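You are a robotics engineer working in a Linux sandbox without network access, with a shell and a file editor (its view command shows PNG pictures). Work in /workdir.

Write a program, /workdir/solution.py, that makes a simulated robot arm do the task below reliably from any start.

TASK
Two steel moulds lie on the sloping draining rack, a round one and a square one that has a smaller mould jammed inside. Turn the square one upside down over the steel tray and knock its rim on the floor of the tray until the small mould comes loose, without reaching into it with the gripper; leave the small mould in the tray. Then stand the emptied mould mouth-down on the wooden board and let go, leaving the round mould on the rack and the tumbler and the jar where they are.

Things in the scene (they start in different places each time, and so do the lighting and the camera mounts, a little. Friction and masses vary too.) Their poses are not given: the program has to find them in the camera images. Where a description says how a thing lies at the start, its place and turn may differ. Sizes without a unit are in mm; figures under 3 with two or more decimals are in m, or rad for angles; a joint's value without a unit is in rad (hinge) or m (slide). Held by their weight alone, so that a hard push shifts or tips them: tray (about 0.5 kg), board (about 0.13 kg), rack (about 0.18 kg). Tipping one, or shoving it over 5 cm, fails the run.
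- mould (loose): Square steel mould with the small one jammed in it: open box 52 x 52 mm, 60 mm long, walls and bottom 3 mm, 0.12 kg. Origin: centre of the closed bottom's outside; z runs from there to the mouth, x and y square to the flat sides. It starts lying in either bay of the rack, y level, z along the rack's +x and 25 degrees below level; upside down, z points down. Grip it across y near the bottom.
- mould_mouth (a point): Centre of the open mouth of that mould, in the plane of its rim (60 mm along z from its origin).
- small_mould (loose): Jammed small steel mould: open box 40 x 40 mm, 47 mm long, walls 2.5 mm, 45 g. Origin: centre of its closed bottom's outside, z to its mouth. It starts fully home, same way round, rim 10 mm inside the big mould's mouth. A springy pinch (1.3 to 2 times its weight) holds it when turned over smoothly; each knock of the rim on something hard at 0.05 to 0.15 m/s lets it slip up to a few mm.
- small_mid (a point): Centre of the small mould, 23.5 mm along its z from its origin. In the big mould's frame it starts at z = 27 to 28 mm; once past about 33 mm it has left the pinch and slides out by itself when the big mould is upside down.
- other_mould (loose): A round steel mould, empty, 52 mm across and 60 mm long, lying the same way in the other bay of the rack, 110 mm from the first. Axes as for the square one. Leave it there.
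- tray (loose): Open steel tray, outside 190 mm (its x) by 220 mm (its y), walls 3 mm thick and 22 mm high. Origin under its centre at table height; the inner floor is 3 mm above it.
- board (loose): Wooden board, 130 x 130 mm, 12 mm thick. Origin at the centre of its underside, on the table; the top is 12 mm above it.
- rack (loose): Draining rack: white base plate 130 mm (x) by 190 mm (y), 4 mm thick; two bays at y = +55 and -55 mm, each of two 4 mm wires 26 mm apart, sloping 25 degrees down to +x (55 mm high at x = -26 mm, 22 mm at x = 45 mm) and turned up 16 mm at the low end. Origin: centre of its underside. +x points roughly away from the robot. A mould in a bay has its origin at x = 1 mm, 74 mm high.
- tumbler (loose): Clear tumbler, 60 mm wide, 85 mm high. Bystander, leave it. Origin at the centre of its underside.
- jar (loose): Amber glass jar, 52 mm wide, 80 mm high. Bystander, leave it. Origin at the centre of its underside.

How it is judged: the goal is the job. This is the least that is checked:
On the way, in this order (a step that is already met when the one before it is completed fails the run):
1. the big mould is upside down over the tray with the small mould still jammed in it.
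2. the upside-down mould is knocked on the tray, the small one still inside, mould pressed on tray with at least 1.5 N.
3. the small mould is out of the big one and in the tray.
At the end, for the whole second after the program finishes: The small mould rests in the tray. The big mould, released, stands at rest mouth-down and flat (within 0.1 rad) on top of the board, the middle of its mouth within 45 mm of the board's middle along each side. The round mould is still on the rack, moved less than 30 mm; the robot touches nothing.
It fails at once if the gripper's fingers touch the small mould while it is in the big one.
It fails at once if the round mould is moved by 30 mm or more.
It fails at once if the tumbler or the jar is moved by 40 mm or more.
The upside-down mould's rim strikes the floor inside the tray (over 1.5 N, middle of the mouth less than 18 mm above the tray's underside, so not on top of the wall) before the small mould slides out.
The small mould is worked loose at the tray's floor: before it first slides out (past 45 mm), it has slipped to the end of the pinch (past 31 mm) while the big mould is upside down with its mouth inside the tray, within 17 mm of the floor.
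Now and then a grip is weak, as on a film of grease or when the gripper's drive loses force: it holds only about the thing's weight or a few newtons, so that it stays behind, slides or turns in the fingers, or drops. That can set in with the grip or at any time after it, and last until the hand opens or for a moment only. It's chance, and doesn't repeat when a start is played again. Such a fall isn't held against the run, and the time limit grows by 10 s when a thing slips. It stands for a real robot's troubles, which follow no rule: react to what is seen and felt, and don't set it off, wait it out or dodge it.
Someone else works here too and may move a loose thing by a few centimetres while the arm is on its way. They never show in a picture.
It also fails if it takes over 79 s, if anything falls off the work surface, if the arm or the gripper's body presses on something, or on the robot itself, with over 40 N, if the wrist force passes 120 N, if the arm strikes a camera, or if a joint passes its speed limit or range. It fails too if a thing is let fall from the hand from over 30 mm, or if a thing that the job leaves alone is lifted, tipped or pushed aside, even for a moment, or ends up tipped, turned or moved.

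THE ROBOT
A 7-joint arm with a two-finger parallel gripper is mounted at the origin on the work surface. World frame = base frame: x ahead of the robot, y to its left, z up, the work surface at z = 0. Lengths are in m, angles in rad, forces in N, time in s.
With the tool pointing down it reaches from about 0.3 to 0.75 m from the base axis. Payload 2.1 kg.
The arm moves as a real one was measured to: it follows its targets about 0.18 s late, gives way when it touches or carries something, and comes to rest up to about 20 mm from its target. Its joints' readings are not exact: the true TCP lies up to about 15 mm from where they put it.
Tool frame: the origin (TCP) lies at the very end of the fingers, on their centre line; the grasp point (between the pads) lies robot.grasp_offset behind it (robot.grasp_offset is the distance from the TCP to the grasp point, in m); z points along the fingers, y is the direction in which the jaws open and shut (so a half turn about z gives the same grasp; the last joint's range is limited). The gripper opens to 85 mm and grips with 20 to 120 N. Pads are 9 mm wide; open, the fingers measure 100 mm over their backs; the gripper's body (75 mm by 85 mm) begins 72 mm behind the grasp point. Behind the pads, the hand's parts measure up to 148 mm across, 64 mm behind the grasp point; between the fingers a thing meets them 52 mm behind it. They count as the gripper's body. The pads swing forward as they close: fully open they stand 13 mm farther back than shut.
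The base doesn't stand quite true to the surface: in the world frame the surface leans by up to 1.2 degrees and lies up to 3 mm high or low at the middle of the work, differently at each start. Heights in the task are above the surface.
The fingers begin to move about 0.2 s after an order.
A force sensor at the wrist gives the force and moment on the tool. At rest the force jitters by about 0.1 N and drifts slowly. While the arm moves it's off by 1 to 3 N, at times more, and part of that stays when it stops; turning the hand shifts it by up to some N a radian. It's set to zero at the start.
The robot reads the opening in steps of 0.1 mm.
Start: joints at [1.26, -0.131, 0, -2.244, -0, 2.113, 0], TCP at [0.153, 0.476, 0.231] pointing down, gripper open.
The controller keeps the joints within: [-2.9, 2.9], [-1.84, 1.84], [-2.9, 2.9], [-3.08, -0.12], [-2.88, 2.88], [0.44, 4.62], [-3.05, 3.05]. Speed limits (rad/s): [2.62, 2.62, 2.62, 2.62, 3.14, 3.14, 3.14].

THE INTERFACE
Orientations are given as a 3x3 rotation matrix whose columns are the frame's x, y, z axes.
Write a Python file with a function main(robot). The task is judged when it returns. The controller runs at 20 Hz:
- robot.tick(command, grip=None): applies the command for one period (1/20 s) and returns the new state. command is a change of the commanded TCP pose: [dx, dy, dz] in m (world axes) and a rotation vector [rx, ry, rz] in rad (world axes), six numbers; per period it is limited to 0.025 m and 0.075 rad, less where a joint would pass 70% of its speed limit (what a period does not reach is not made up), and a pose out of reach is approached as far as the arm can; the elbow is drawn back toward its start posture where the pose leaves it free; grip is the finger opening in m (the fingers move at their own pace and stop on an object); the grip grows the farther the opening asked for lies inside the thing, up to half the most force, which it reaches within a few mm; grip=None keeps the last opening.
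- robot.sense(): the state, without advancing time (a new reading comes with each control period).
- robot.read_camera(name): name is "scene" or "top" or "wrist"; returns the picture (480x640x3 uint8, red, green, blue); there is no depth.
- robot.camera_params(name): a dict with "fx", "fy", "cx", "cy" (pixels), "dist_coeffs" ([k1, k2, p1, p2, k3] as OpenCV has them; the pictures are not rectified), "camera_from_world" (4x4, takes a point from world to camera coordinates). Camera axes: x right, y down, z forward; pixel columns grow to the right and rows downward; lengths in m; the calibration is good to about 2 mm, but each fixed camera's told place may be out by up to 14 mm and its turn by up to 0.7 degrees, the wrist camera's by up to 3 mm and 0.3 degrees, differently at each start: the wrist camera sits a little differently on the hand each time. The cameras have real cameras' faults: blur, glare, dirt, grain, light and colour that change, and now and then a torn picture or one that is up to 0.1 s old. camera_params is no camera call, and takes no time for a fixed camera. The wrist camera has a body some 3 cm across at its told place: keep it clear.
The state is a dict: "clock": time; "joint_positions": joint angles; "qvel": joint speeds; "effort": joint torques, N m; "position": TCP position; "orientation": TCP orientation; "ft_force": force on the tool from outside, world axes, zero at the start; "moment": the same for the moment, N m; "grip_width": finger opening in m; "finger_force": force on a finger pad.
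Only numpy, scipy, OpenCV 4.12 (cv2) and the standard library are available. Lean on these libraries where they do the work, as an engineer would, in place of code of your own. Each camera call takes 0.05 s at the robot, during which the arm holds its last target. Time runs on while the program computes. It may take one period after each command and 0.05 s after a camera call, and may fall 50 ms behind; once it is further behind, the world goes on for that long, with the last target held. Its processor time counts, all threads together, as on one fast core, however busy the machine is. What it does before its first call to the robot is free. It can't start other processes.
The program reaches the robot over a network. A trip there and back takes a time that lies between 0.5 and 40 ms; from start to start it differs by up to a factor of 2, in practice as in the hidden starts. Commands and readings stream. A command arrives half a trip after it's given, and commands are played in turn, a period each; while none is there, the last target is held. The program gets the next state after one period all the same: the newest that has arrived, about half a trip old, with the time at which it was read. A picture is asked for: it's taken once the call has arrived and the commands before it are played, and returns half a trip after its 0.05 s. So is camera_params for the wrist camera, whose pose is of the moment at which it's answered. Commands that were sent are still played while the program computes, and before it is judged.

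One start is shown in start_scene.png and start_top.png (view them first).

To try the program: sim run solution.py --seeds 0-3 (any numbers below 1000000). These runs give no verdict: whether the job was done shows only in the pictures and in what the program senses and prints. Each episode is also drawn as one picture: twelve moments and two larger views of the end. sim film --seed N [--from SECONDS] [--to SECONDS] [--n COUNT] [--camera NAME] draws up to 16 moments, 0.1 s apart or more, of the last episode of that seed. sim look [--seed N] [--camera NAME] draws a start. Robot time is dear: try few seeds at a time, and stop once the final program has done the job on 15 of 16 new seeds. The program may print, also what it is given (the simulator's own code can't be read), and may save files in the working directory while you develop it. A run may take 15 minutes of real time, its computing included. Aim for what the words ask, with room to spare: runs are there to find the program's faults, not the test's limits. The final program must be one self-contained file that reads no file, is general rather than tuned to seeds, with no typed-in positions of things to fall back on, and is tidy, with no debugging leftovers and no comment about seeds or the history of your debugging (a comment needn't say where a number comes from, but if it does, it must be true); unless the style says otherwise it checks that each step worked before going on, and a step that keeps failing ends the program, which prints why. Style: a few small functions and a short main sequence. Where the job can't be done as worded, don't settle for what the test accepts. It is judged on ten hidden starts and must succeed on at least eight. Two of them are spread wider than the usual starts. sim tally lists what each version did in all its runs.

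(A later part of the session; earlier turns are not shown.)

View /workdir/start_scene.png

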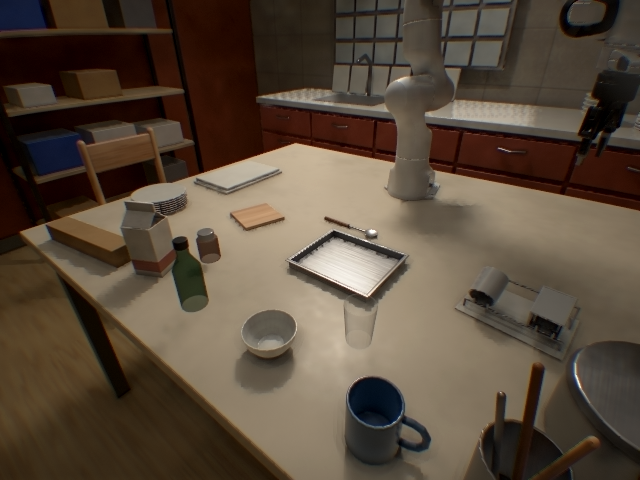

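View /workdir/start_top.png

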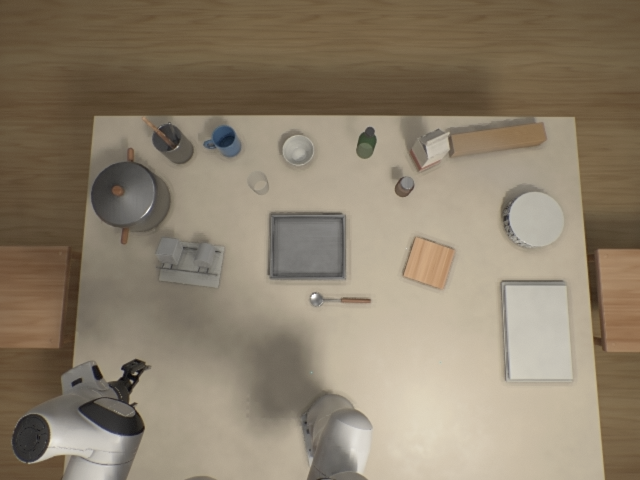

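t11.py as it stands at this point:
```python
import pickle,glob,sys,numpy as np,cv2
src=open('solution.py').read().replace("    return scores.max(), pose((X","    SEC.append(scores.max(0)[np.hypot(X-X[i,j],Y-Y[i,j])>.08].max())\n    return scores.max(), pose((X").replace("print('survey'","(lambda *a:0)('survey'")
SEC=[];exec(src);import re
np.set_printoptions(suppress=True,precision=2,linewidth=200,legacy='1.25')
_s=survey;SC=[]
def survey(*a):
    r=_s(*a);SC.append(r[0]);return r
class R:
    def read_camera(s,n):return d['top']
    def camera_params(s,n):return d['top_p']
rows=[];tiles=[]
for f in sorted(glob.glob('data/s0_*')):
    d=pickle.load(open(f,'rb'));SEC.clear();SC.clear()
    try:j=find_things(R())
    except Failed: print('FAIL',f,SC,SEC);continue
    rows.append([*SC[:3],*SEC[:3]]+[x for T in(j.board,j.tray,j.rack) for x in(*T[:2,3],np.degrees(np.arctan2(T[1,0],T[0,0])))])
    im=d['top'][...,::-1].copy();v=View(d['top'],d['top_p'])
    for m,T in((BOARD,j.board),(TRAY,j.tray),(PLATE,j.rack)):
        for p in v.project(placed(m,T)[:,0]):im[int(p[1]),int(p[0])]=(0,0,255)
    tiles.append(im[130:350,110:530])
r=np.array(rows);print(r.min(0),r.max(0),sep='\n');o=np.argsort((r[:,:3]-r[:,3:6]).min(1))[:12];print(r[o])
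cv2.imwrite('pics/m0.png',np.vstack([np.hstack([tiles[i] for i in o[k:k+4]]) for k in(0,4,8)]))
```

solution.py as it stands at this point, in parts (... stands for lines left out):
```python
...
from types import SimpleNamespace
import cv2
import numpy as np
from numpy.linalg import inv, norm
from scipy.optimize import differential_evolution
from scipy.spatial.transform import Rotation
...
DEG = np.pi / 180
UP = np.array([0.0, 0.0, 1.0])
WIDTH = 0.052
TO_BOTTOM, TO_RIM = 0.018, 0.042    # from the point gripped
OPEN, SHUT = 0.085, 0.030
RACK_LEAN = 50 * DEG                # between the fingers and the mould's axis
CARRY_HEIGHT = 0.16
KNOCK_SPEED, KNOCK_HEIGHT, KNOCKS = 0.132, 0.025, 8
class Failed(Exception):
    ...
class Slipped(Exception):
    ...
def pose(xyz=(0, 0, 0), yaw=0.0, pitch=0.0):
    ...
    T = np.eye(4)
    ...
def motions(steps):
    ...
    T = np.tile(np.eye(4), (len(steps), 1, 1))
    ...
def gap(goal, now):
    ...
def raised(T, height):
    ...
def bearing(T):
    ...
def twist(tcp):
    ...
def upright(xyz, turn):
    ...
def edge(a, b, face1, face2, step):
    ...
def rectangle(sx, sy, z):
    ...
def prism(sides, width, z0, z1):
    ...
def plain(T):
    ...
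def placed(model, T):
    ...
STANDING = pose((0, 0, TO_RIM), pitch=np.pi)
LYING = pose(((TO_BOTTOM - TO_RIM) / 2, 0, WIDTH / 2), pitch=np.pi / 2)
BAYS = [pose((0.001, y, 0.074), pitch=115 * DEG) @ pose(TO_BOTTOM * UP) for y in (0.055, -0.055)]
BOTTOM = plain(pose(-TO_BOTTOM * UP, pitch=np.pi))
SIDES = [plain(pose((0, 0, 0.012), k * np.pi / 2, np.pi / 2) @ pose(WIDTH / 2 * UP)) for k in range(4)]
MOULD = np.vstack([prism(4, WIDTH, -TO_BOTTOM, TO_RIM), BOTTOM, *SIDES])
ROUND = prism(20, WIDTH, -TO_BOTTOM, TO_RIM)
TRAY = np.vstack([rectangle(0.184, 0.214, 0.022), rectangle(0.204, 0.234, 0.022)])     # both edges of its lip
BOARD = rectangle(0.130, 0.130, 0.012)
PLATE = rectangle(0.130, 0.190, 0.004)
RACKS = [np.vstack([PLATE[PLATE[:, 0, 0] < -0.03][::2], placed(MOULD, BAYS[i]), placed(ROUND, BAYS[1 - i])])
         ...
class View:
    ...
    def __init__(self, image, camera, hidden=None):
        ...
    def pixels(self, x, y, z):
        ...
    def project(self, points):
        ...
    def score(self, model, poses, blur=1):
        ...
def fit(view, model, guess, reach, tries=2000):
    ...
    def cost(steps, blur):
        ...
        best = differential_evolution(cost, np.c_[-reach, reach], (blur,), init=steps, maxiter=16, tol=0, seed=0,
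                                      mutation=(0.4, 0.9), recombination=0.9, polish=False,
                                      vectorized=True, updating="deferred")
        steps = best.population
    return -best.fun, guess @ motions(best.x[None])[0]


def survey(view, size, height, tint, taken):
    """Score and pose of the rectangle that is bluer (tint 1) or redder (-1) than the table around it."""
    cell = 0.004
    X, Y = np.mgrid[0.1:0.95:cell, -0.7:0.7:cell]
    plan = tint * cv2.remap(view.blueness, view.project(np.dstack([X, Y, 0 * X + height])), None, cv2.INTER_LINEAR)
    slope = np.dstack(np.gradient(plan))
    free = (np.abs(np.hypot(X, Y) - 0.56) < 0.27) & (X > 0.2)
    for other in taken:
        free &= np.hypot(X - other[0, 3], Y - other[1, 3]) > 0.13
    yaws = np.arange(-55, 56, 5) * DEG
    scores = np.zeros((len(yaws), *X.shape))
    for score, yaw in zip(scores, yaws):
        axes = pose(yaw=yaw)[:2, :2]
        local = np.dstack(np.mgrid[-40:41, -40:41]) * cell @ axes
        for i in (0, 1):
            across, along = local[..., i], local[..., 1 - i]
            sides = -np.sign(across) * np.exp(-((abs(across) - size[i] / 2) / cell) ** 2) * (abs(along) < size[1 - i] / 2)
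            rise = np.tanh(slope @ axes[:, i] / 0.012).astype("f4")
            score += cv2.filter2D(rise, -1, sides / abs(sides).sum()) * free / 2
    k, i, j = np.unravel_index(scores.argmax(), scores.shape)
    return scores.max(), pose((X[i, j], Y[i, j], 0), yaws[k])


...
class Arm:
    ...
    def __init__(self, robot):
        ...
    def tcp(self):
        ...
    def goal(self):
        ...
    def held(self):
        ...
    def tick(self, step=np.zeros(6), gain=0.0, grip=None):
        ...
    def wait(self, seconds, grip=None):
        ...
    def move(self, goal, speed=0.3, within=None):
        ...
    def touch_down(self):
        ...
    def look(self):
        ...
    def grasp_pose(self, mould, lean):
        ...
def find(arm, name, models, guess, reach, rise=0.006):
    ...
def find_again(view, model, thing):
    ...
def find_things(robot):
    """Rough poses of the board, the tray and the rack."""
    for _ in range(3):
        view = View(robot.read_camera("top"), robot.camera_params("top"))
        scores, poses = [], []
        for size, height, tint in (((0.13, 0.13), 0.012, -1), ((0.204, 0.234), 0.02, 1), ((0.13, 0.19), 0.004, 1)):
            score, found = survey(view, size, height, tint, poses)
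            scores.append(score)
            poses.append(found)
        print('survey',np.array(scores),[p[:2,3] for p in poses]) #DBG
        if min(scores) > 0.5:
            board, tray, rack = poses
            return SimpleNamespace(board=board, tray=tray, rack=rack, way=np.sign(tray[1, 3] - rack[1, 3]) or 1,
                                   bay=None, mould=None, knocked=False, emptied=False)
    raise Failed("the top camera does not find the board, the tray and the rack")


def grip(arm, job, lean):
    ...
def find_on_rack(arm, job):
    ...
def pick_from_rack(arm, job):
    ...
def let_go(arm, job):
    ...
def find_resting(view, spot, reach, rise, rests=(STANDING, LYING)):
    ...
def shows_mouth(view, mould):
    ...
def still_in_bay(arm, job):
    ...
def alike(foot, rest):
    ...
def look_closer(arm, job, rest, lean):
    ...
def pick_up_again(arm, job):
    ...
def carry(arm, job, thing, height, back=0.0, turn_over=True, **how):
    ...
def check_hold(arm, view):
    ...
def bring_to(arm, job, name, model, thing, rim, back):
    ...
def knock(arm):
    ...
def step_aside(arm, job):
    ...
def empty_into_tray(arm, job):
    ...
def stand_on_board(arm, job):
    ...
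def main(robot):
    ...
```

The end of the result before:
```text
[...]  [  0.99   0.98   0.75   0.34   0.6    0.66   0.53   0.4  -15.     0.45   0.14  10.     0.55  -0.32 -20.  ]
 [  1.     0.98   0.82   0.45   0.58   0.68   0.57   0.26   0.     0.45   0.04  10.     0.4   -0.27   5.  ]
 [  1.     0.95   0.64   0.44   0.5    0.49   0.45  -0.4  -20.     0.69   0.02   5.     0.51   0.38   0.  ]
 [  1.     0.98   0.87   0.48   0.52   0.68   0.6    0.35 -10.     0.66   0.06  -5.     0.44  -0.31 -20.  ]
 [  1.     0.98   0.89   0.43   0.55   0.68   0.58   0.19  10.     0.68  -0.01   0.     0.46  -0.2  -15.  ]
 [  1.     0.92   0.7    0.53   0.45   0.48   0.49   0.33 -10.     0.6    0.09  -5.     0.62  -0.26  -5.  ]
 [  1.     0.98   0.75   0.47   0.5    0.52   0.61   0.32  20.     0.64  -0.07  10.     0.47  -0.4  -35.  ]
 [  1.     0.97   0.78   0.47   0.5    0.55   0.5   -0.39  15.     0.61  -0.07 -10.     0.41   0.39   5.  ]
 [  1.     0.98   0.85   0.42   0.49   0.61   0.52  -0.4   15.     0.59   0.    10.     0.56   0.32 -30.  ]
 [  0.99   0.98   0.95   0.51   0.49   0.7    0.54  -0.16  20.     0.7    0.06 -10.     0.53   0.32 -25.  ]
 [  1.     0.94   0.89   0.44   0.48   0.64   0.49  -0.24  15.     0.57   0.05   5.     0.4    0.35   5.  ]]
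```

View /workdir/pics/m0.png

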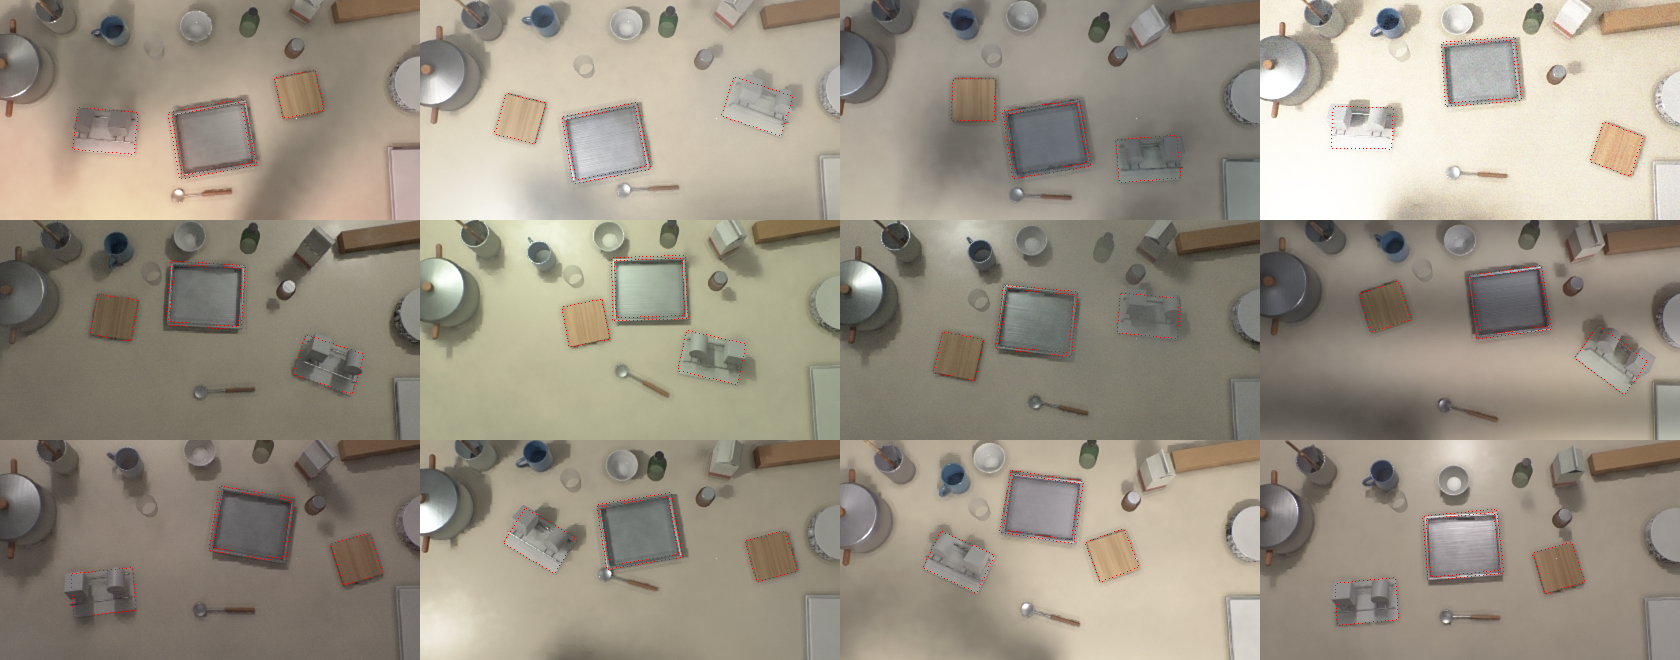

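```bash
cd /workdir; python3 - <<'E'
s=open('solution.py').read()
s=s.replace('''    for other in taken:
        free &= np.hypot(X - other[0, 3], Y - other[1, 3]) > 0.13
''','''    for other, other_size in taken:
        offset = np.dstack([X - other[0, 3], Y - other[1, 3]]) @ other[:2, :2]
        beyond = (abs(offset) - np.divide(other_size, 2)).max(2)
        slope[beyond < 0.01] = 0
        free &= beyond > 0.04
''')
s=s.replace('''        scores, poses = [], []
''','''        scores, taken = [], []
''').replace("tint, poses)","tint, taken)").replace("poses.append(found)","taken.append((found, size))").replace("[p[:2,3] for p in poses]","[p[0][:2,3] for p in taken]").replace("board, tray, rack = poses","board, tray, rack = (found for found, _ in taken)")
open('solution.py','w').write(s)
E
sed -i 's/SEC.append(scores.max(0)\[np.hypot(X-X\[i,j\],Y-Y\[i,j\])>.08\].max())/W=scores.max(0)*(np.hypot(X-X[i,j],Y-Y[i,j])>.08);SEC.append(W.max());W.max()>.58 and print(size,W.max(),X.flat[W.argmax()],Y.flat[W.argmax()],X[i,j],Y[i,j])/' t11.py; python3 t11.py
```

```text
(0.13, 0.19) 0.6837470233440399 0.336 -0.6 0.396 -0.27199999999999996
(0.13, 0.19) 0.6234744787216187 0.33999999999999997 -0.604 0.512 0.20400000000000007
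(0.204, 0.234) 0.6830435991287231 0.228 -0.604 0.44400000000000006 0.04400000000000004
(0.13, 0.19) 0.7080738693475723 0.344 -0.596 0.472 0.3720000000000001
(0.13, 0.19) 0.5826950967311859 0.336 -0.608 0.46799999999999997 0.272
(0.13, 0.19) 0.6821148991584778 0.356 -0.6 0.45599999999999996 -0.19999999999999996
(0.204, 0.234) 0.5976619571447372 0.29600000000000004 -0.6 0.44800000000000006 0.14
(0.13, 0.19) 0.6623019576072693 0.336 -0.6 0.552 -0.32399999999999995
(0.13, 0.19) 0.6823507249355316 0.332 -0.604 0.44400000000000006 -0.31199999999999994
(0.13, 0.19) 0.70428566634655 0.33999999999999997 -0.604 0.528 0.32000000000000006
(0.13, 0.19) 0.6858074516057968 0.356 -0.604 0.504 -0.19999999999999996
(0.13, 0.19) 0.6363637447357178 0.332 -0.604 0.396 0.3520000000000001
(0.13, 0.19) 0.60970538854599 0.336 -0.604 0.556 0.31600000000000006
(0.13, 0.19) 0.5854678004980087 0.344 -0.604 0.396 -0.30399999999999994
[  0.97   0.74   0.64   0.34   0.44   0.46   0.36  -0.43 -25.     0.42  -0.15 -10.     0.39  -0.4  -40.  ]
[ 1.    0.99  0.97  0.56  0.68  0.71  0.66  0.4  20.    0.71  0.14 10.    0.66  0.43 35.  ]
[[  1.     0.74   0.89   0.42   0.68   0.71   0.58  -0.23  10.     0.44   0.04  10.     0.47   0.37  -5.  ]
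 [  0.99   0.98   0.75   0.34   0.6    0.66   0.53   0.4  -15.     0.45   0.14  10.     0.55  -0.32 -20.  ]
 [  1.     0.98   0.82   0.45   0.58   0.68   0.57   0.26   0.     0.45   0.04  10.     0.4   -0.27   5.  ]
 [  1.     0.95   0.64   0.44   0.5    0.49   0.45  -0.4  -20.     0.69   0.02   5.     0.51   0.38   0.  ]
 [  1.     0.98   0.87   0.48   0.52   0.68   0.6    0.35 -10.     0.66   0.06  -5.     0.44  -0.31 -20.  ]
 [  1.     0.98   0.89   0.43   0.55   0.68   0.58   0.19  10.     0.68  -0.01   0.     0.46  -0.2  -15.  ]
 [  1.     0.92   0.7    0.53   0.45   0.48   0.49   0.33 -10.     0.6    0.09  -5.     0.62  -0.26  -5.  ]
 [  1.     0.98   0.75   0.47   0.5    0.52   0.61   0.32  20.     0.64  -0.07  10.     0.47  -0.4  -35.  ]
 [  1.     0.97   0.78   0.47   0.5    0.55   0.5   -0.39  15.     0.61  -0.07 -10.     0.41   0.39   5.  ]
 [  1.     0.98   0.85   0.42   0.49   0.61   0.52  -0.4   15.     0.59   0.    10.     0.56   0.32 -30.  ]
 [  0.99   0.98   0.95   0.51   0.49   0.7    0.54  -0.16  20.     0.7    0.06 -10.     0.53   0.32 -25.  ]
 [  1.     0.94   0.89   0.44   0.48   0.64   0.49  -0.24  15.     0.57   0.05   5.     0.4    0.35   5.  ]]
```

```bash
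cd /workdir; python3 - <<'E'
s=open('solution.py').read()
i=s.index("    for other, other_size in taken:");j=s.index("    yaws = ")
s=s[:i]+'''    for other in taken:
        free &= np.hypot(X - other[0, 3], Y - other[1, 3]) > 0.13
'''+s[j:]
s=s.replace("& (X > 0.2)","& (X > 0.2) & (np.abs(Y) < 0.55)")
s=s.replace("taken.append((found, size))","taken.append(found)").replace("[p[0][:2,3] for p in taken]","[p[:2,3] for p in taken]").replace("(found for found, _ in taken)","taken")
open('solution.py','w').write(s)
E
python3 t11.py | head -8; cp solution.py solution_dbg.py; grep -v '#DBG' solution_dbg.py > solution.py; cat solution.py
```

```text
[  0.97   0.74   0.64   0.34   0.34   0.29   0.36  -0.43 -25.     0.42  -0.15 -10.     0.39  -0.4  -40.  ]
[ 1.    0.99  0.97  0.56  0.54  0.54  0.66  0.4  20.    0.71  0.14 10.    0.66  0.43 35.  ]
[[  1.     0.95   0.64   0.44   0.36   0.37   0.45  -0.4  -20.     0.69   0.02   5.     0.51   0.38   0.  ]
 [  1.     0.99   0.85   0.43   0.4    0.54   0.61   0.32 -15.     0.61  -0.07   5.     0.47  -0.39  -5.  ]
 [  1.     0.97   0.74   0.51   0.45   0.43   0.64  -0.31  20.     0.49  -0.07  10.     0.52   0.36  25.  ]
 [  1.     0.74   0.89   0.42   0.42   0.36   0.58  -0.23  10.     0.44   0.04  10.     0.47   0.37  -5.  ]
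 [  1.     0.96   0.84   0.44   0.43   0.5    0.62  -0.29  15.     0.64   0.05  -5.     0.49   0.3   20.  ]
 [  0.99   0.98   0.75   0.34   0.41   0.4    0.53   0.4  -15.     0.45   0.14  10.     0.55  -0.32 -20.  ]
"""Knock the small mould out of the square one into the tray, then stand the square one on the board.

The top camera gives rough places. Everything that is touched is then measured with the wrist camera, by fitting
its edges to the picture. Poses are 4x4 matrices; the square mould's frame has its origin at the point gripped.
"""
from types import SimpleNamespace

import cv2
import numpy as np
from numpy.linalg import inv, norm
from scipy.optimize import differential_evolution
from scipy.spatial.transform import Rotation

cv2.setNumThreads(1)

DEG = np.pi / 180
UP = np.array([0.0, 0.0, 1.0])
WIDTH = 0.052
TO_BOTTOM, TO_RIM = 0.018, 0.042    # from the point gripped
OPEN, SHUT = 0.085, 0.030
RACK_LEAN = 50 * DEG                # between the fingers and the mould's axis
CARRY_HEIGHT = 0.16
KNOCK_SPEED, KNOCK_HEIGHT, KNOCKS = 0.132, 0.025, 8


class Failed(Exception):
    """The job can't go on."""


class Slipped(Exception):
    """The mould has to be found and gripped anew."""


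# Geometry

def pose(xyz=(0, 0, 0), yaw=0.0, pitch=0.0):
    """Turned by yaw about z, then by pitch about its own y."""
    T = np.eye(4)
    T[:3, :3] = Rotation.from_euler("ZY", [yaw, pitch]).as_matrix()
    T[:3, 3] = xyz
    return T


def motions(steps):
    """Poses from rows of shift and rotation vector."""
    T = np.tile(np.eye(4), (len(steps), 1, 1))
    T[:, :3, :3] = Rotation.from_rotvec(steps[:, 3:]).as_matrix()
    T[:, :3, 3] = steps[:, :3]
    return T


def gap(goal, now):
    """Shift and rotation vector, in world axes, that take now to goal."""
    return np.r_[goal[:3, 3] - now[:3, 3], Rotation.from_matrix(goal[:3, :3] @ now[:3, :3].T).as_rotvec()]


def raised(T, height):
    return pose(height * UP) @ T


def bearing(T):
    return np.arctan2(T[1, 3], T[0, 3])


def twist(tcp):
    """How far the hand is turned about the vertical from the middle of the last joint's range."""
    return (np.arctan2(tcp[0, 1], -tcp[1, 1]) - bearing(tcp) + np.pi) % (2 * np.pi) - np.pi


def upright(xyz, turn):
    """The hand at xyz, pointing straight down, with that twist."""
    return pose(xyz, bearing(pose(xyz)) + turn, np.pi) @ pose(yaw=np.pi)


# Edge models: one row per sample, holding its place, its direction and the normals of the two faces that meet there.
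# A sample without a direction stands for a plain spot, where no edge should show.

def edge(a, b, face1, face2, step):
    n = max(1, round(norm(b - a) / step))
    return np.array([[a + (b - a) * (i + 0.5) / n, (b - a) / norm(b - a), face1, face2] for i in range(n)])


def rectangle(sx, sy, z):
    corner = np.array([[1, 1, 1], [-1, 1, 1], [-1, -1, 1], [1, -1, 1]]) * [sx / 2, sy / 2, z]
    return np.vstack([edge(corner[i - 1], corner[i], UP, UP, 0.012) for i in range(4)])


def prism(sides, width, z0, z1):
    half = np.pi / sides
    rows = []
    for angle in 2 * half * np.arange(sides):
        before, a, face, b = (pose(yaw=angle + k * half)[:3, 0] for k in (-2, -1, 0, 1))
        a, b = (c * width / 2 / np.cos(half) for c in (a, b))
        rows += [edge(a + z * UP, b + z * UP, face, end, 0.008) for z, end in ((z0, -UP), (z1, UP))]
        if sides == 4:
            rows.append(edge(a + z0 * UP, a + z1 * UP, before, face, 0.008))
    return np.vstack(rows)


def plain(T):
    """A face at T's origin that looks along its z."""
    return placed(np.array([[(x, y, 0), 0 * UP, UP, UP] for x in (-0.013, 0, 0.013) for y in (-0.013, 0, 0.013)]), T)


def placed(model, T):
    out = model @ T[:3, :3].T
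    out[:, 0] += T[:3, 3]
    return out


STANDING = pose((0, 0, TO_RIM), pitch=np.pi)
LYING = pose(((TO_BOTTOM - TO_RIM) / 2, 0, WIDTH / 2), pitch=np.pi / 2)
BAYS = [pose((0.001, y, 0.074), pitch=115 * DEG) @ pose(TO_BOTTOM * UP) for y in (0.055, -0.055)]
BOTTOM = plain(pose(-TO_BOTTOM * UP, pitch=np.pi))
SIDES = [plain(pose((0, 0, 0.012), k * np.pi / 2, np.pi / 2) @ pose(WIDTH / 2 * UP)) for k in range(4)]
MOULD = np.vstack([prism(4, WIDTH, -TO_BOTTOM, TO_RIM), BOTTOM, *SIDES])
ROUND = prism(20, WIDTH, -TO_BOTTOM, TO_RIM)
TRAY = np.vstack([rectangle(0.184, 0.214, 0.022), rectangle(0.204, 0.234, 0.022)])     # both edges of its lip
BOARD = rectangle(0.130, 0.130, 0.012)
PLATE = rectangle(0.130, 0.190, 0.004)
RACKS = [np.vstack([PLATE[PLATE[:, 0, 0] < -0.03][::2], placed(MOULD, BAYS[i]), placed(ROUND, BAYS[1 - i])])
         for i in (0, 1)]


# Seeing

class View:
    """A picture, reduced to the directions of its edges, leaving out the hidden polygon."""

    def __init__(self, image, camera, hidden=None):
        self.camera = camera
        self.from_world = np.array(camera["camera_from_world"])
        log = np.log(cv2.GaussianBlur(image.astype("f4"), (0, 0), 1.0) + 8)
        self.blueness = log[..., 2] - log[..., 0]
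        grey = cv2.transform(log, np.full((1, 3), 1 / 3))
        channels = cv2.merge([grey, 2 * cv2.GaussianBlur(self.blueness, (0, 0), 1.0), log[..., 1] - grey])
        gx, gy = cv2.Sobel(channels, -1, 1, 0), cv2.Sobel(channels, -1, 0, 1)
        xx, yy, xy = (cv2.transform(product, np.ones((1, 3))) for product in (gx * gx, gy * gy, gx * gy))
        grain = np.sqrt(np.median((xx + yy)[::4, ::4])) + 0.002
        ridge = cv2.Canny(*((g * 100 / grain).clip(-2e4, 2e4).astype("i2") for g in (gx, gy)), 100, 200, L2gradient=True)
        if hidden is not None:
            cv2.fillPoly(ridge, [self.project(hidden).astype("i4")], 0)
        strength = (ridge > 0) / (xx + yy + (2.5 * grain) ** 2)
        doubled_angle = cv2.merge([(xx - yy) * strength, 2 * xy * strength])
        self.edges = {blur: cv2.GaussianBlur(doubled_angle, (0, 0), blur) * blur * 2.5 for blur in (1, 3)}

    def pixels(self, x, y, z):
        fx, fy, cx, cy = (float(self.camera[key]) for key in ("fx", "fy", "cx", "cy"))
        k1, k2, _, _, k3 = map(float, self.camera["dist_coeffs"])
        x, y = x / np.maximum(z, 1e-3), y / np.maximum(z, 1e-3)
        r2 = np.minimum(x * x + y * y, 2)
        bend = 1 + r2 * (k1 + r2 * (k2 + r2 * k3))
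        return fx * x * bend + cx, fy * y * bend + cy

    def project(self, points):
        in_camera = points @ self.from_world[:3, :3].T + self.from_world[:3, 3]
        return np.stack(self.pixels(*np.moveaxis(in_camera, -1, 0)), -1).astype("f4")

    def score(self, model, poses, blur=1):
        """For each pose, about the share of the model's visible edges that the picture has, less the stray ones."""
        T = (self.from_world @ poses).astype("f4")
        turned = T[:, :3, :3].reshape(-1, 3) @ model.T.reshape(3, -1).astype("f4")
        point, along, face1, face2 = turned.reshape(len(T), 3, 4, -1).transpose(2, 1, 0, 3)
        point = point + T[:, :3, 3].T[..., None]
        facing = -np.minimum((face1 * point).sum(0), (face2 * point).sum(0)) / norm(point, axis=0)
        tx, ty = along[:2] - point[:2] * (along[2] / point[2])
        length = np.sqrt(tx * tx + ty * ty) + 1e-6
        weight = (4 * facing).clip(0, 1) * np.minimum(length, 1)
        found = cv2.remap(self.edges[blur], *self.pixels(*point), cv2.INTER_LINEAR)
        match = (found[..., 0] * (ty * ty - tx * tx) - found[..., 1] * 2 * tx * ty) / length ** 2
        stray = norm(found, axis=2) * (length < 1e-5) * (facing > 0.45)
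        return (match.clip(-0.3, 1) * weight - 1.5 * stray).sum(1) / (weight.sum(1) + 6)


def fit(view, model, guess, reach, tries=2000):
    """Score and pose of the best fit within reach (shift and turn, in guess's own axes) of guess."""
    def cost(steps, blur):
        return -view.score(model, guess @ motions(steps.T), blur)

    reach = np.maximum(reach, 1e-6)
    steps = np.random.default_rng(0).uniform(-reach, reach, (tries, 6))
    costs = np.concatenate([cost(part.T, 3) for part in np.array_split(steps, 1 + tries // 500)])
    steps = steps[np.argsort(costs)[:40]]
    for blur in (3, 1):
        best = differential_evolution(cost, np.c_[-reach, reach], (blur,), init=steps, maxiter=16, tol=0, seed=0,
                                      mutation=(0.4, 0.9), recombination=0.9, polish=False,
                                      vectorized=True, updating="deferred")
        steps = best.population
    return -best.fun, guess @ motions(best.x[None])[0]


def survey(view, size, height, tint, taken):
    """Score and pose of the rectangle that is bluer (tint 1) or redder (-1) than the table around it."""
    cell = 0.004
    X, Y = np.mgrid[0.1:0.95:cell, -0.7:0.7:cell]
    plan = tint * cv2.remap(view.blueness, view.project(np.dstack([X, Y, 0 * X + height])), None, cv2.INTER_LINEAR)
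    slope = np.dstack(np.gradient(plan))
    free = (np.abs(np.hypot(X, Y) - 0.56) < 0.27) & (X > 0.2) & (np.abs(Y) < 0.55)
    for other in taken:
        free &= np.hypot(X - other[0, 3], Y - other[1, 3]) > 0.13
    yaws = np.arange(-55, 56, 5) * DEG
    scores = np.zeros((len(yaws), *X.shape))
    for score, yaw in zip(scores, yaws):
        axes = pose(yaw=yaw)[:2, :2]
        local = np.dstack(np.mgrid[-40:41, -40:41]) * cell @ axes
        for i in (0, 1):
            across, along = local[..., i], local[..., 1 - i]
            sides = -np.sign(across) * np.exp(-((abs(across) - size[i] / 2) / cell) ** 2) * (abs(along) < size[1 - i] / 2)
            rise = np.tanh(slope @ axes[:, i] / 0.012).astype("f4")
            score += cv2.filter2D(rise, -1, sides / abs(sides).sum()) * free / 2
    k, i, j = np.unravel_index(scores.argmax(), scores.shape)
    return scores.max(), pose((X[i, j], Y[i, j], 0), yaws[k])


# Moving

class Arm:
    """Steers the measured TCP. hold is the mould's pose in the tool frame while it is gripped."""

    def __init__(self, robot):
        self.robot = robot
        self.state = robot.sense()
        self.goals = [self.tcp] * 5     # the arm runs four periods behind the last
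        self.hold = None

    @property
    def tcp(self):
        T = pose(self.state["position"])
        T[:3, :3] = self.state["orientation"]
        return T

    @property
    def goal(self):
        return self.goals[-1]

    @property
    def held(self):
        return self.tcp @ self.hold

    def tick(self, step=np.zeros(6), gain=0.0, grip=None):
        """Advance the goal by step, and make up a share of the lag that friction and load leave."""
        goal = motions(step[None])[0] @ self.goal
        goal[:3, 3] = self.goal[:3, 3] + step[:3]
        self.goals = self.goals[1:] + [goal]
        self.state = self.robot.tick(step + gain * gap(self.goals[0], self.tcp), grip)
        if self.hold is not None and self.state["grip_width"] < WIDTH - 0.006:
            raise Slipped("the mould left the fingers")

    def wait(self, seconds, grip=None):
        for _ in range(round(seconds * 20)):
            self.tick(grip=grip)

    def move(self, goal, speed=0.3, within=None):
        """Go straight to goal, closely if slowly; then settle to within that distance, if one is given."""
        if abs(twist(goal) - twist(self.goal)) > 120 * DEG:     # turning this far at a tilt would flip the wrist
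            self.move(upright((goal + self.goal)[:3, 3] / 2, (twist(goal) + twist(self.goal)) / 2))
        whole, force = gap(goal, self.goal), self.state["ft_force"]
        seconds = 1.5 * max(norm(whole[:3]) / speed, norm(whole[3:]) / 1.1, 0.15)
        t = np.linspace(0, 1, round(seconds * 20) + 1)
        slow = speed <= 0.12
        for part in np.diff(t * t * (3 - 2 * t)):
            self.tick(part * whole, gain=0.1 * slow)
            if slow and norm(self.state["ft_force"] - force) > 25:
                raise Slipped("the hand met something on its way")
        if within is None:
            return
        for n in range(30):
            off = gap(goal, self.tcp)
            if n > 5 and norm(off[:3]) < within and norm(off[3:]) < 10 * within:
                return
            self.tick(gain=0.12 * (slow or n > 3))
        if norm(off[:3]) > within + 0.01:
            raise Failed("the arm does not reach its goal")

    def touch_down(self):
        """Lower the hand until something bears on it, and stop pressing."""
        forces = []
        for n in range(60):
            self.tick(np.r_[-0.0016 * UP, 0, 0, 0], gain=np.array([0.1, 0.1, 0, 0.1, 0.1, 0.1]))
            forces.append(self.state["ft_force"][2])
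            if n > 4 and min(forces[-2:]) - np.median(forces[-20:]) > 3.5:
                return self.move(raised(self.goal, self.tcp[2, 3] - self.goal[2, 3]))
        raise Failed("no surface was felt under the mould")

    def look(self):
        self.wait(0.15)
        w = self.state["grip_width"] / 2
        half = np.array([(0, 0.012, -0.079), (0, w, -0.05), (0, w + 0.002, 0), (0, w + 0.014, 0),
                         (0, w + 0.022, -0.044), (0, w + 0.042, -0.046), (0, 0.09, -0.1), (0, 0.09, -0.15)])
        hand = np.vstack([half, half[::-1] * [1, -1, 1]]) @ self.tcp[:3, :3].T + self.tcp[:3, 3]
        return View(self.robot.read_camera("wrist"), self.robot.camera_params("wrist"), hand)

    def grasp_pose(self, mould, lean):
        """The TCP for a grip across the mould's y, the fingers at the angle lean to its axis."""
        return mould @ pose(pitch=lean) @ pose(self.robot.grasp_offset * UP, yaw=np.pi)


# The job

def find(arm, name, models, guess, reach, rise=0.006):
    """Which of the models the wrist camera sees near guess, and its pose."""
    for _ in range(3):
        view = arm.look()
        fits = [fit(view, model, guess, (reach, reach, rise, 0, 0, 0.2), int(reach * 40000)) for model in models]
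        which = np.argmax([score for score, _ in fits])
        if fits[which][0] > 0.16:
            return which, fits[which][1]
    raise Failed(f"the wrist camera does not find the {name}")


def find_again(view, model, thing):
    """The pose of a thing that is now mostly hidden; it counts as moved only on clear evidence."""
    stayed = fit(view, model, thing, (0.012, 0.012, 0.006, 0, 0, 0.05), 500)
    moved = fit(view, model, thing, (0.045, 0.045, 0.006, 0, 0, 0.2))
    return moved[1] if moved[0] > max(stayed[0] + 0.05, 0.2) else stayed[1]


def find_things(robot):
    """Rough poses of the board, the tray and the rack."""
    for _ in range(3):
        view = View(robot.read_camera("top"), robot.camera_params("top"))
        scores, taken = [], []
        for size, height, tint in (((0.13, 0.13), 0.012, -1), ((0.204, 0.234), 0.02, 1), ((0.13, 0.19), 0.004, 1)):
            score, found = survey(view, size, height, tint, taken)
            scores.append(score)
            taken.append(found)
        if min(scores) > 0.5:
            board, tray, rack = taken
            return SimpleNamespace(board=board, tray=tray, rack=rack, way=np.sign(tray[1, 3] - rack[1, 3]) or 1,
                                   bay=None, mould=None, knocked=False, emptied=False)
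    raise Failed("the top camera does not find the board, the tray and the rack")


def grip(arm, job, lean):
    """Close on the mould from above and lift it clear."""
    arm.move(arm.grasp_pose(job.mould, lean), 0.1, within=0.002)
    arm.wait(0.65, SHUT)
    if abs(arm.state["grip_width"] - WIDTH) > 0.004 or arm.state["finger_force"] < 20:
        raise Slipped("the fingers did not get a firm hold")
    arm.hold = inv(arm.tcp) @ job.mould
    arm.hold[1, 3] = 0
    arm.move(raised(arm.goal, 0.065), 0.08)


def find_on_rack(arm, job):
    """See which bay the square mould is in, and measure the table's height there."""
    arm.move(job.rack @ pose((0.04, 0, 0.19), pitch=175 * DEG) @ pose(yaw=np.pi), 0.4, within=0.02)
    job.bay, job.rack = find(arm, "rack", RACKS, job.rack, 0.07, 0.02)
    job.tray[2, 3] = job.board[2, 3] = job.rack[2, 3]


def pick_from_rack(arm, job):
    for _ in range(3):
        before = job.rack @ BAYS[job.bay]
        arm.move(raised(arm.grasp_pose(before, RACK_LEAN), 0.07), within=0.006)
        job.bay, job.rack = find(arm, "rack", RACKS, job.rack, 0.045)
        job.mould = job.rack @ BAYS[job.bay]
        if norm(gap(job.mould, before)[:3]) < 0.012:
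            return grip(arm, job, RACK_LEAN)
    raise Failed("the rack is not seen twice in the same place")


def let_go(arm, job):
    """Set the mould down if it is still in the fingers, open them and draw back."""
    if arm.hold is not None:
        job.mould, arm.hold = arm.held, None
        if arm.state["grip_width"] > WIDTH - 0.006:
            arm.touch_down()
    arm.wait(0.6, OPEN)
    arm.move(raised(arm.goal @ pose(-0.08 * UP), 0.035), 0.15)


def find_resting(view, spot, reach, rise, rests=(STANDING, LYING)):
    """Score, way of resting and pose of the footprint of a mould on a level surface near spot."""
    fits = []
    for rest in rests:
        turn = np.pi / 4 if rest is STANDING else np.pi
        tries = int(5e5 * reach ** 2 * turn) + 2000
        score, foot = fit(view, placed(MOULD, rest), spot, (reach, reach, rise, 0, 0, turn), tries)
        fits.append((score, rest, foot))
    return max(fits, key=lambda f: f[0])


def shows_mouth(view, mould):
    """Whether the end taken for the bottom has edges inside it."""
    spots = view.project(placed(BOTTOM, mould)[None, :, 0])
    return norm(cv2.remap(view.edges[3], spots, None, cv2.INTER_LINEAR), axis=2).mean() > 0.15


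def still_in_bay(arm, job):
    bay = job.rack @ BAYS[job.bay]
    if norm((job.mould - bay)[:2, 3]) > 0.06:
        return False
    arm.move(raised(arm.grasp_pose(bay, RACK_LEAN), 0.07), within=0.01)
    return fit(arm.look(), MOULD, bay, (0.012, 0.012, 0.012, 0, 0.1, 0))[0] > 0.28


def alike(foot, rest):
    """The poses of the mould that have the same outline."""
    turns = 4 if rest is STANDING else 2
    return [foot @ pose(yaw=2 * np.pi * k / turns) @ rest for k in range(turns)]


def look_closer(arm, job, rest, lean):
    """Measure the resting mould again from just before the grip; returns the view."""
    arm.move(raised(arm.grasp_pose(job.mould, lean) @ pose(-0.03 * UP), 0.05), within=0.01)
    view, spot = arm.look(), job.mould @ inv(rest)
    spot[2, 3] = job.rack[2, 3] + (0.014 if norm((spot - job.board)[:2, 3]) < 0.07 else 0.003)
    foot = find_resting(view, spot, 0.025, 0.007, [rest])[2]
    job.mould = min(alike(foot, rest), key=lambda mould: norm(gap(mould, job.mould)[3:]))
    return view


def pick_up_again(arm, job):
    """Find the mould where it slipped to and grip it there."""
    let_go(arm, job)
    if still_in_bay(arm, job):
        return pick_from_rack(arm, job)
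    facing = twist(arm.goal)
    arm.move(upright((*job.mould[:2, 3], 0.18), facing) @ pose((0.03, 0, 0)), within=0.02)
    score, rest, foot = find_resting(arm.look(), pose((*job.mould[:2, 3], job.rack[2, 3] + 0.005)), 0.13, 0.012)
    if score < 0.22:
        raise Failed("the mould is not found after it slipped")
    lean, best = (15 * DEG, -job.way * 110 * DEG) if rest is STANDING else (55 * DEG, facing)
    job.mould = min(alike(foot, rest), key=lambda mould: abs(twist(arm.grasp_pose(mould, lean)) - best))
    if shows_mouth(look_closer(arm, job, rest, lean), job.mould):
        if rest is STANDING:
            raise Failed("the mould is not standing mouth-down or lying on its side")
        job.mould = job.mould @ inv(rest) @ pose(yaw=np.pi) @ rest
        look_closer(arm, job, rest, lean)
    arm.move(raised(arm.grasp_pose(job.mould, lean), 0.05), within=0.01)
    grip(arm, job, lean)


def carry(arm, job, thing, height, back=0.0, turn_over=True, **how):
    """Bring the point gripped to height over thing, or some way back from it, mouth-down or tilted as it is.

    The hand leans sideways, and towards the base when far out, which spares reach and what stands beyond."""
    sideways = np.interp(norm(thing[:2, 3]), (0.5, 0.7), (90, 118)) * DEG
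    pitch = np.pi if turn_over else np.arccos(np.clip(arm.held[2, 2], -1, 1))
    spot = pose(thing[:3, 3], bearing(thing) - job.way * sideways) @ pose((back, 0, height), pitch=pitch)
    arm.move(spot @ inv(arm.hold), **how)


def check_hold(arm, view):
    """See where the mould sits in the fingers, in case it has slid or turned."""
    unmoved = fit(view, MOULD, arm.held, (0.005, 0.004, 0.006, 0, 0.05, 0), 200)[0]
    if unmoved < 0.25:
        score, seen = max((fit(view, MOULD, arm.held @ pose(pitch=turn * DEG), (0.022, 0.003, 0.022, 0, 0.2, 0))
                           for turn in (-20, 0, 20, 40, 60)), key=lambda f: f[0])
        if score > max(unmoved + 0.12, 0.27):
            arm.hold = inv(arm.tcp) @ seen


def bring_to(arm, job, name, model, thing, rim, back):
    """Bring the mould mouth-down over the middle of thing, its rim at that height; returns thing's pose.

    It is turned over only once there, and thing is looked at from a distance back, both before and after."""
    arm.move(raised(arm.goal, max(0, thing[2, 3] + CARRY_HEIGHT - arm.held[2, 3])))
    carry(arm, job, thing, CARRY_HEIGHT, back, turn_over=False, within=0.02)
    thing = find(arm, name, [model], thing, 0.075)[1]
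    carry(arm, job, thing, TO_RIM + max(rim, 0.055), back / 2, speed=0.2, within=0.02)
    view = arm.look()
    thing = find_again(view, model, thing)
    check_hold(arm, view)
    carry(arm, job, thing, TO_RIM + rim, speed=0.12, within=0.005)
    return thing


def knock(arm):
    """Starting from the floor, strike the rim on it a number of times, then lift straight off."""
    floor = arm.tcp[2, 3]
    top = raised(arm.goal, KNOCK_HEIGHT)
    for count in range(KNOCKS + 1):
        rebound = gap(top, arm.goal) / 6
        for n in range(16):
            arm.tick(rebound * (n < 6))
            if arm.tcp[2, 3] < floor - 0.007:
                raise Slipped("the mould slid in the fingers")
            if n >= 9 and arm.tcp[2, 3] > floor + 0.6 * KNOCK_HEIGHT:
                break
        while count < KNOCKS and arm.goal[2, 3] > floor - (0.015 if arm.tcp[2, 3] < floor + 0.01 else 0.045):
            arm.tick(np.r_[-KNOCK_SPEED / 20 * UP, 0, 0, 0])
    arm.move(raised(top, 0.04), 0.07, within=0.006)


def step_aside(arm, job):
    """Shift along a diagonal, so that a small mould left standing below is under the rim."""
    shifts = [arm.held[:3, :2] @ (x, y) * 0.016 for x in (1, -1) for y in (1, -1)]
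    shift = min(shifts, key=lambda s: norm((arm.held[:3, 3] + s - job.tray[:3, 3])[:2]))
    arm.move(pose(shift) @ arm.goal, 0.1, within=0.005)


def empty_into_tray(arm, job):
    """Knock until the rim, lowered again, comes to rest on the small mould instead of the floor."""
    in_tray = inv(job.tray) @ arm.held
    if in_tray[2, 2] < -0.95 and np.all(np.abs(in_tray[:2, 3]) < (0.07, 0.085)):
        step_aside(arm, job)
    else:
        job.tray = bring_to(arm, job, "tray", TRAY, job.tray, 0.065 if job.knocked else 0.022, 0.04)
    for rounds_left in (3, 2, 1, 0):
        arm.touch_down()
        rim = arm.held[2, 3] - TO_RIM - job.tray[2, 3]
        if rim > 0.031:
            job.emptied = True
            return arm.move(raised(arm.goal, 0.02), 0.1)
        if rounds_left:
            job.knocked = True
            knock(arm)
            step_aside(arm, job)
    raise Failed("the small mould does not come out")


def stand_on_board(arm, job):
    job.board = bring_to(arm, job, "board", BOARD, job.board, 0.03, 0.15)
    arm.touch_down()
    job.mould, arm.hold = arm.held, None
    let_go(arm, job)
    arm.wait(0.3)
    view = arm.look()
    job.board = find_again(view, BOARD, job.board)
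    score, rest, foot = find_resting(view, pose((*job.mould[:2, 3], job.board[2, 3] + 0.012)), 0.025, 0.01)
    if score < 0.2 or rest is not STANDING or np.abs((inv(job.board) @ foot)[:2, 3]).max() > 0.035:
        raise Slipped("the mould does not stand in the middle of the board")


def main(robot):
    try:
        arm, job = Arm(robot), find_things(robot)
        find_on_rack(arm, job)
        for pick in (pick_from_rack, pick_up_again, pick_up_again, pick_up_again):
            try:
                pick(arm, job)
                if not job.emptied:
                    empty_into_tray(arm, job)
                stand_on_board(arm, job)
                return print("Done.")
            except Slipped as why:
                print(f"At {arm.state['clock']:.0f} s {why}.")
        raise Failed("the mould keeps slipping")
    except Failed as why:
        print(f"Stopped: {why}.")
```

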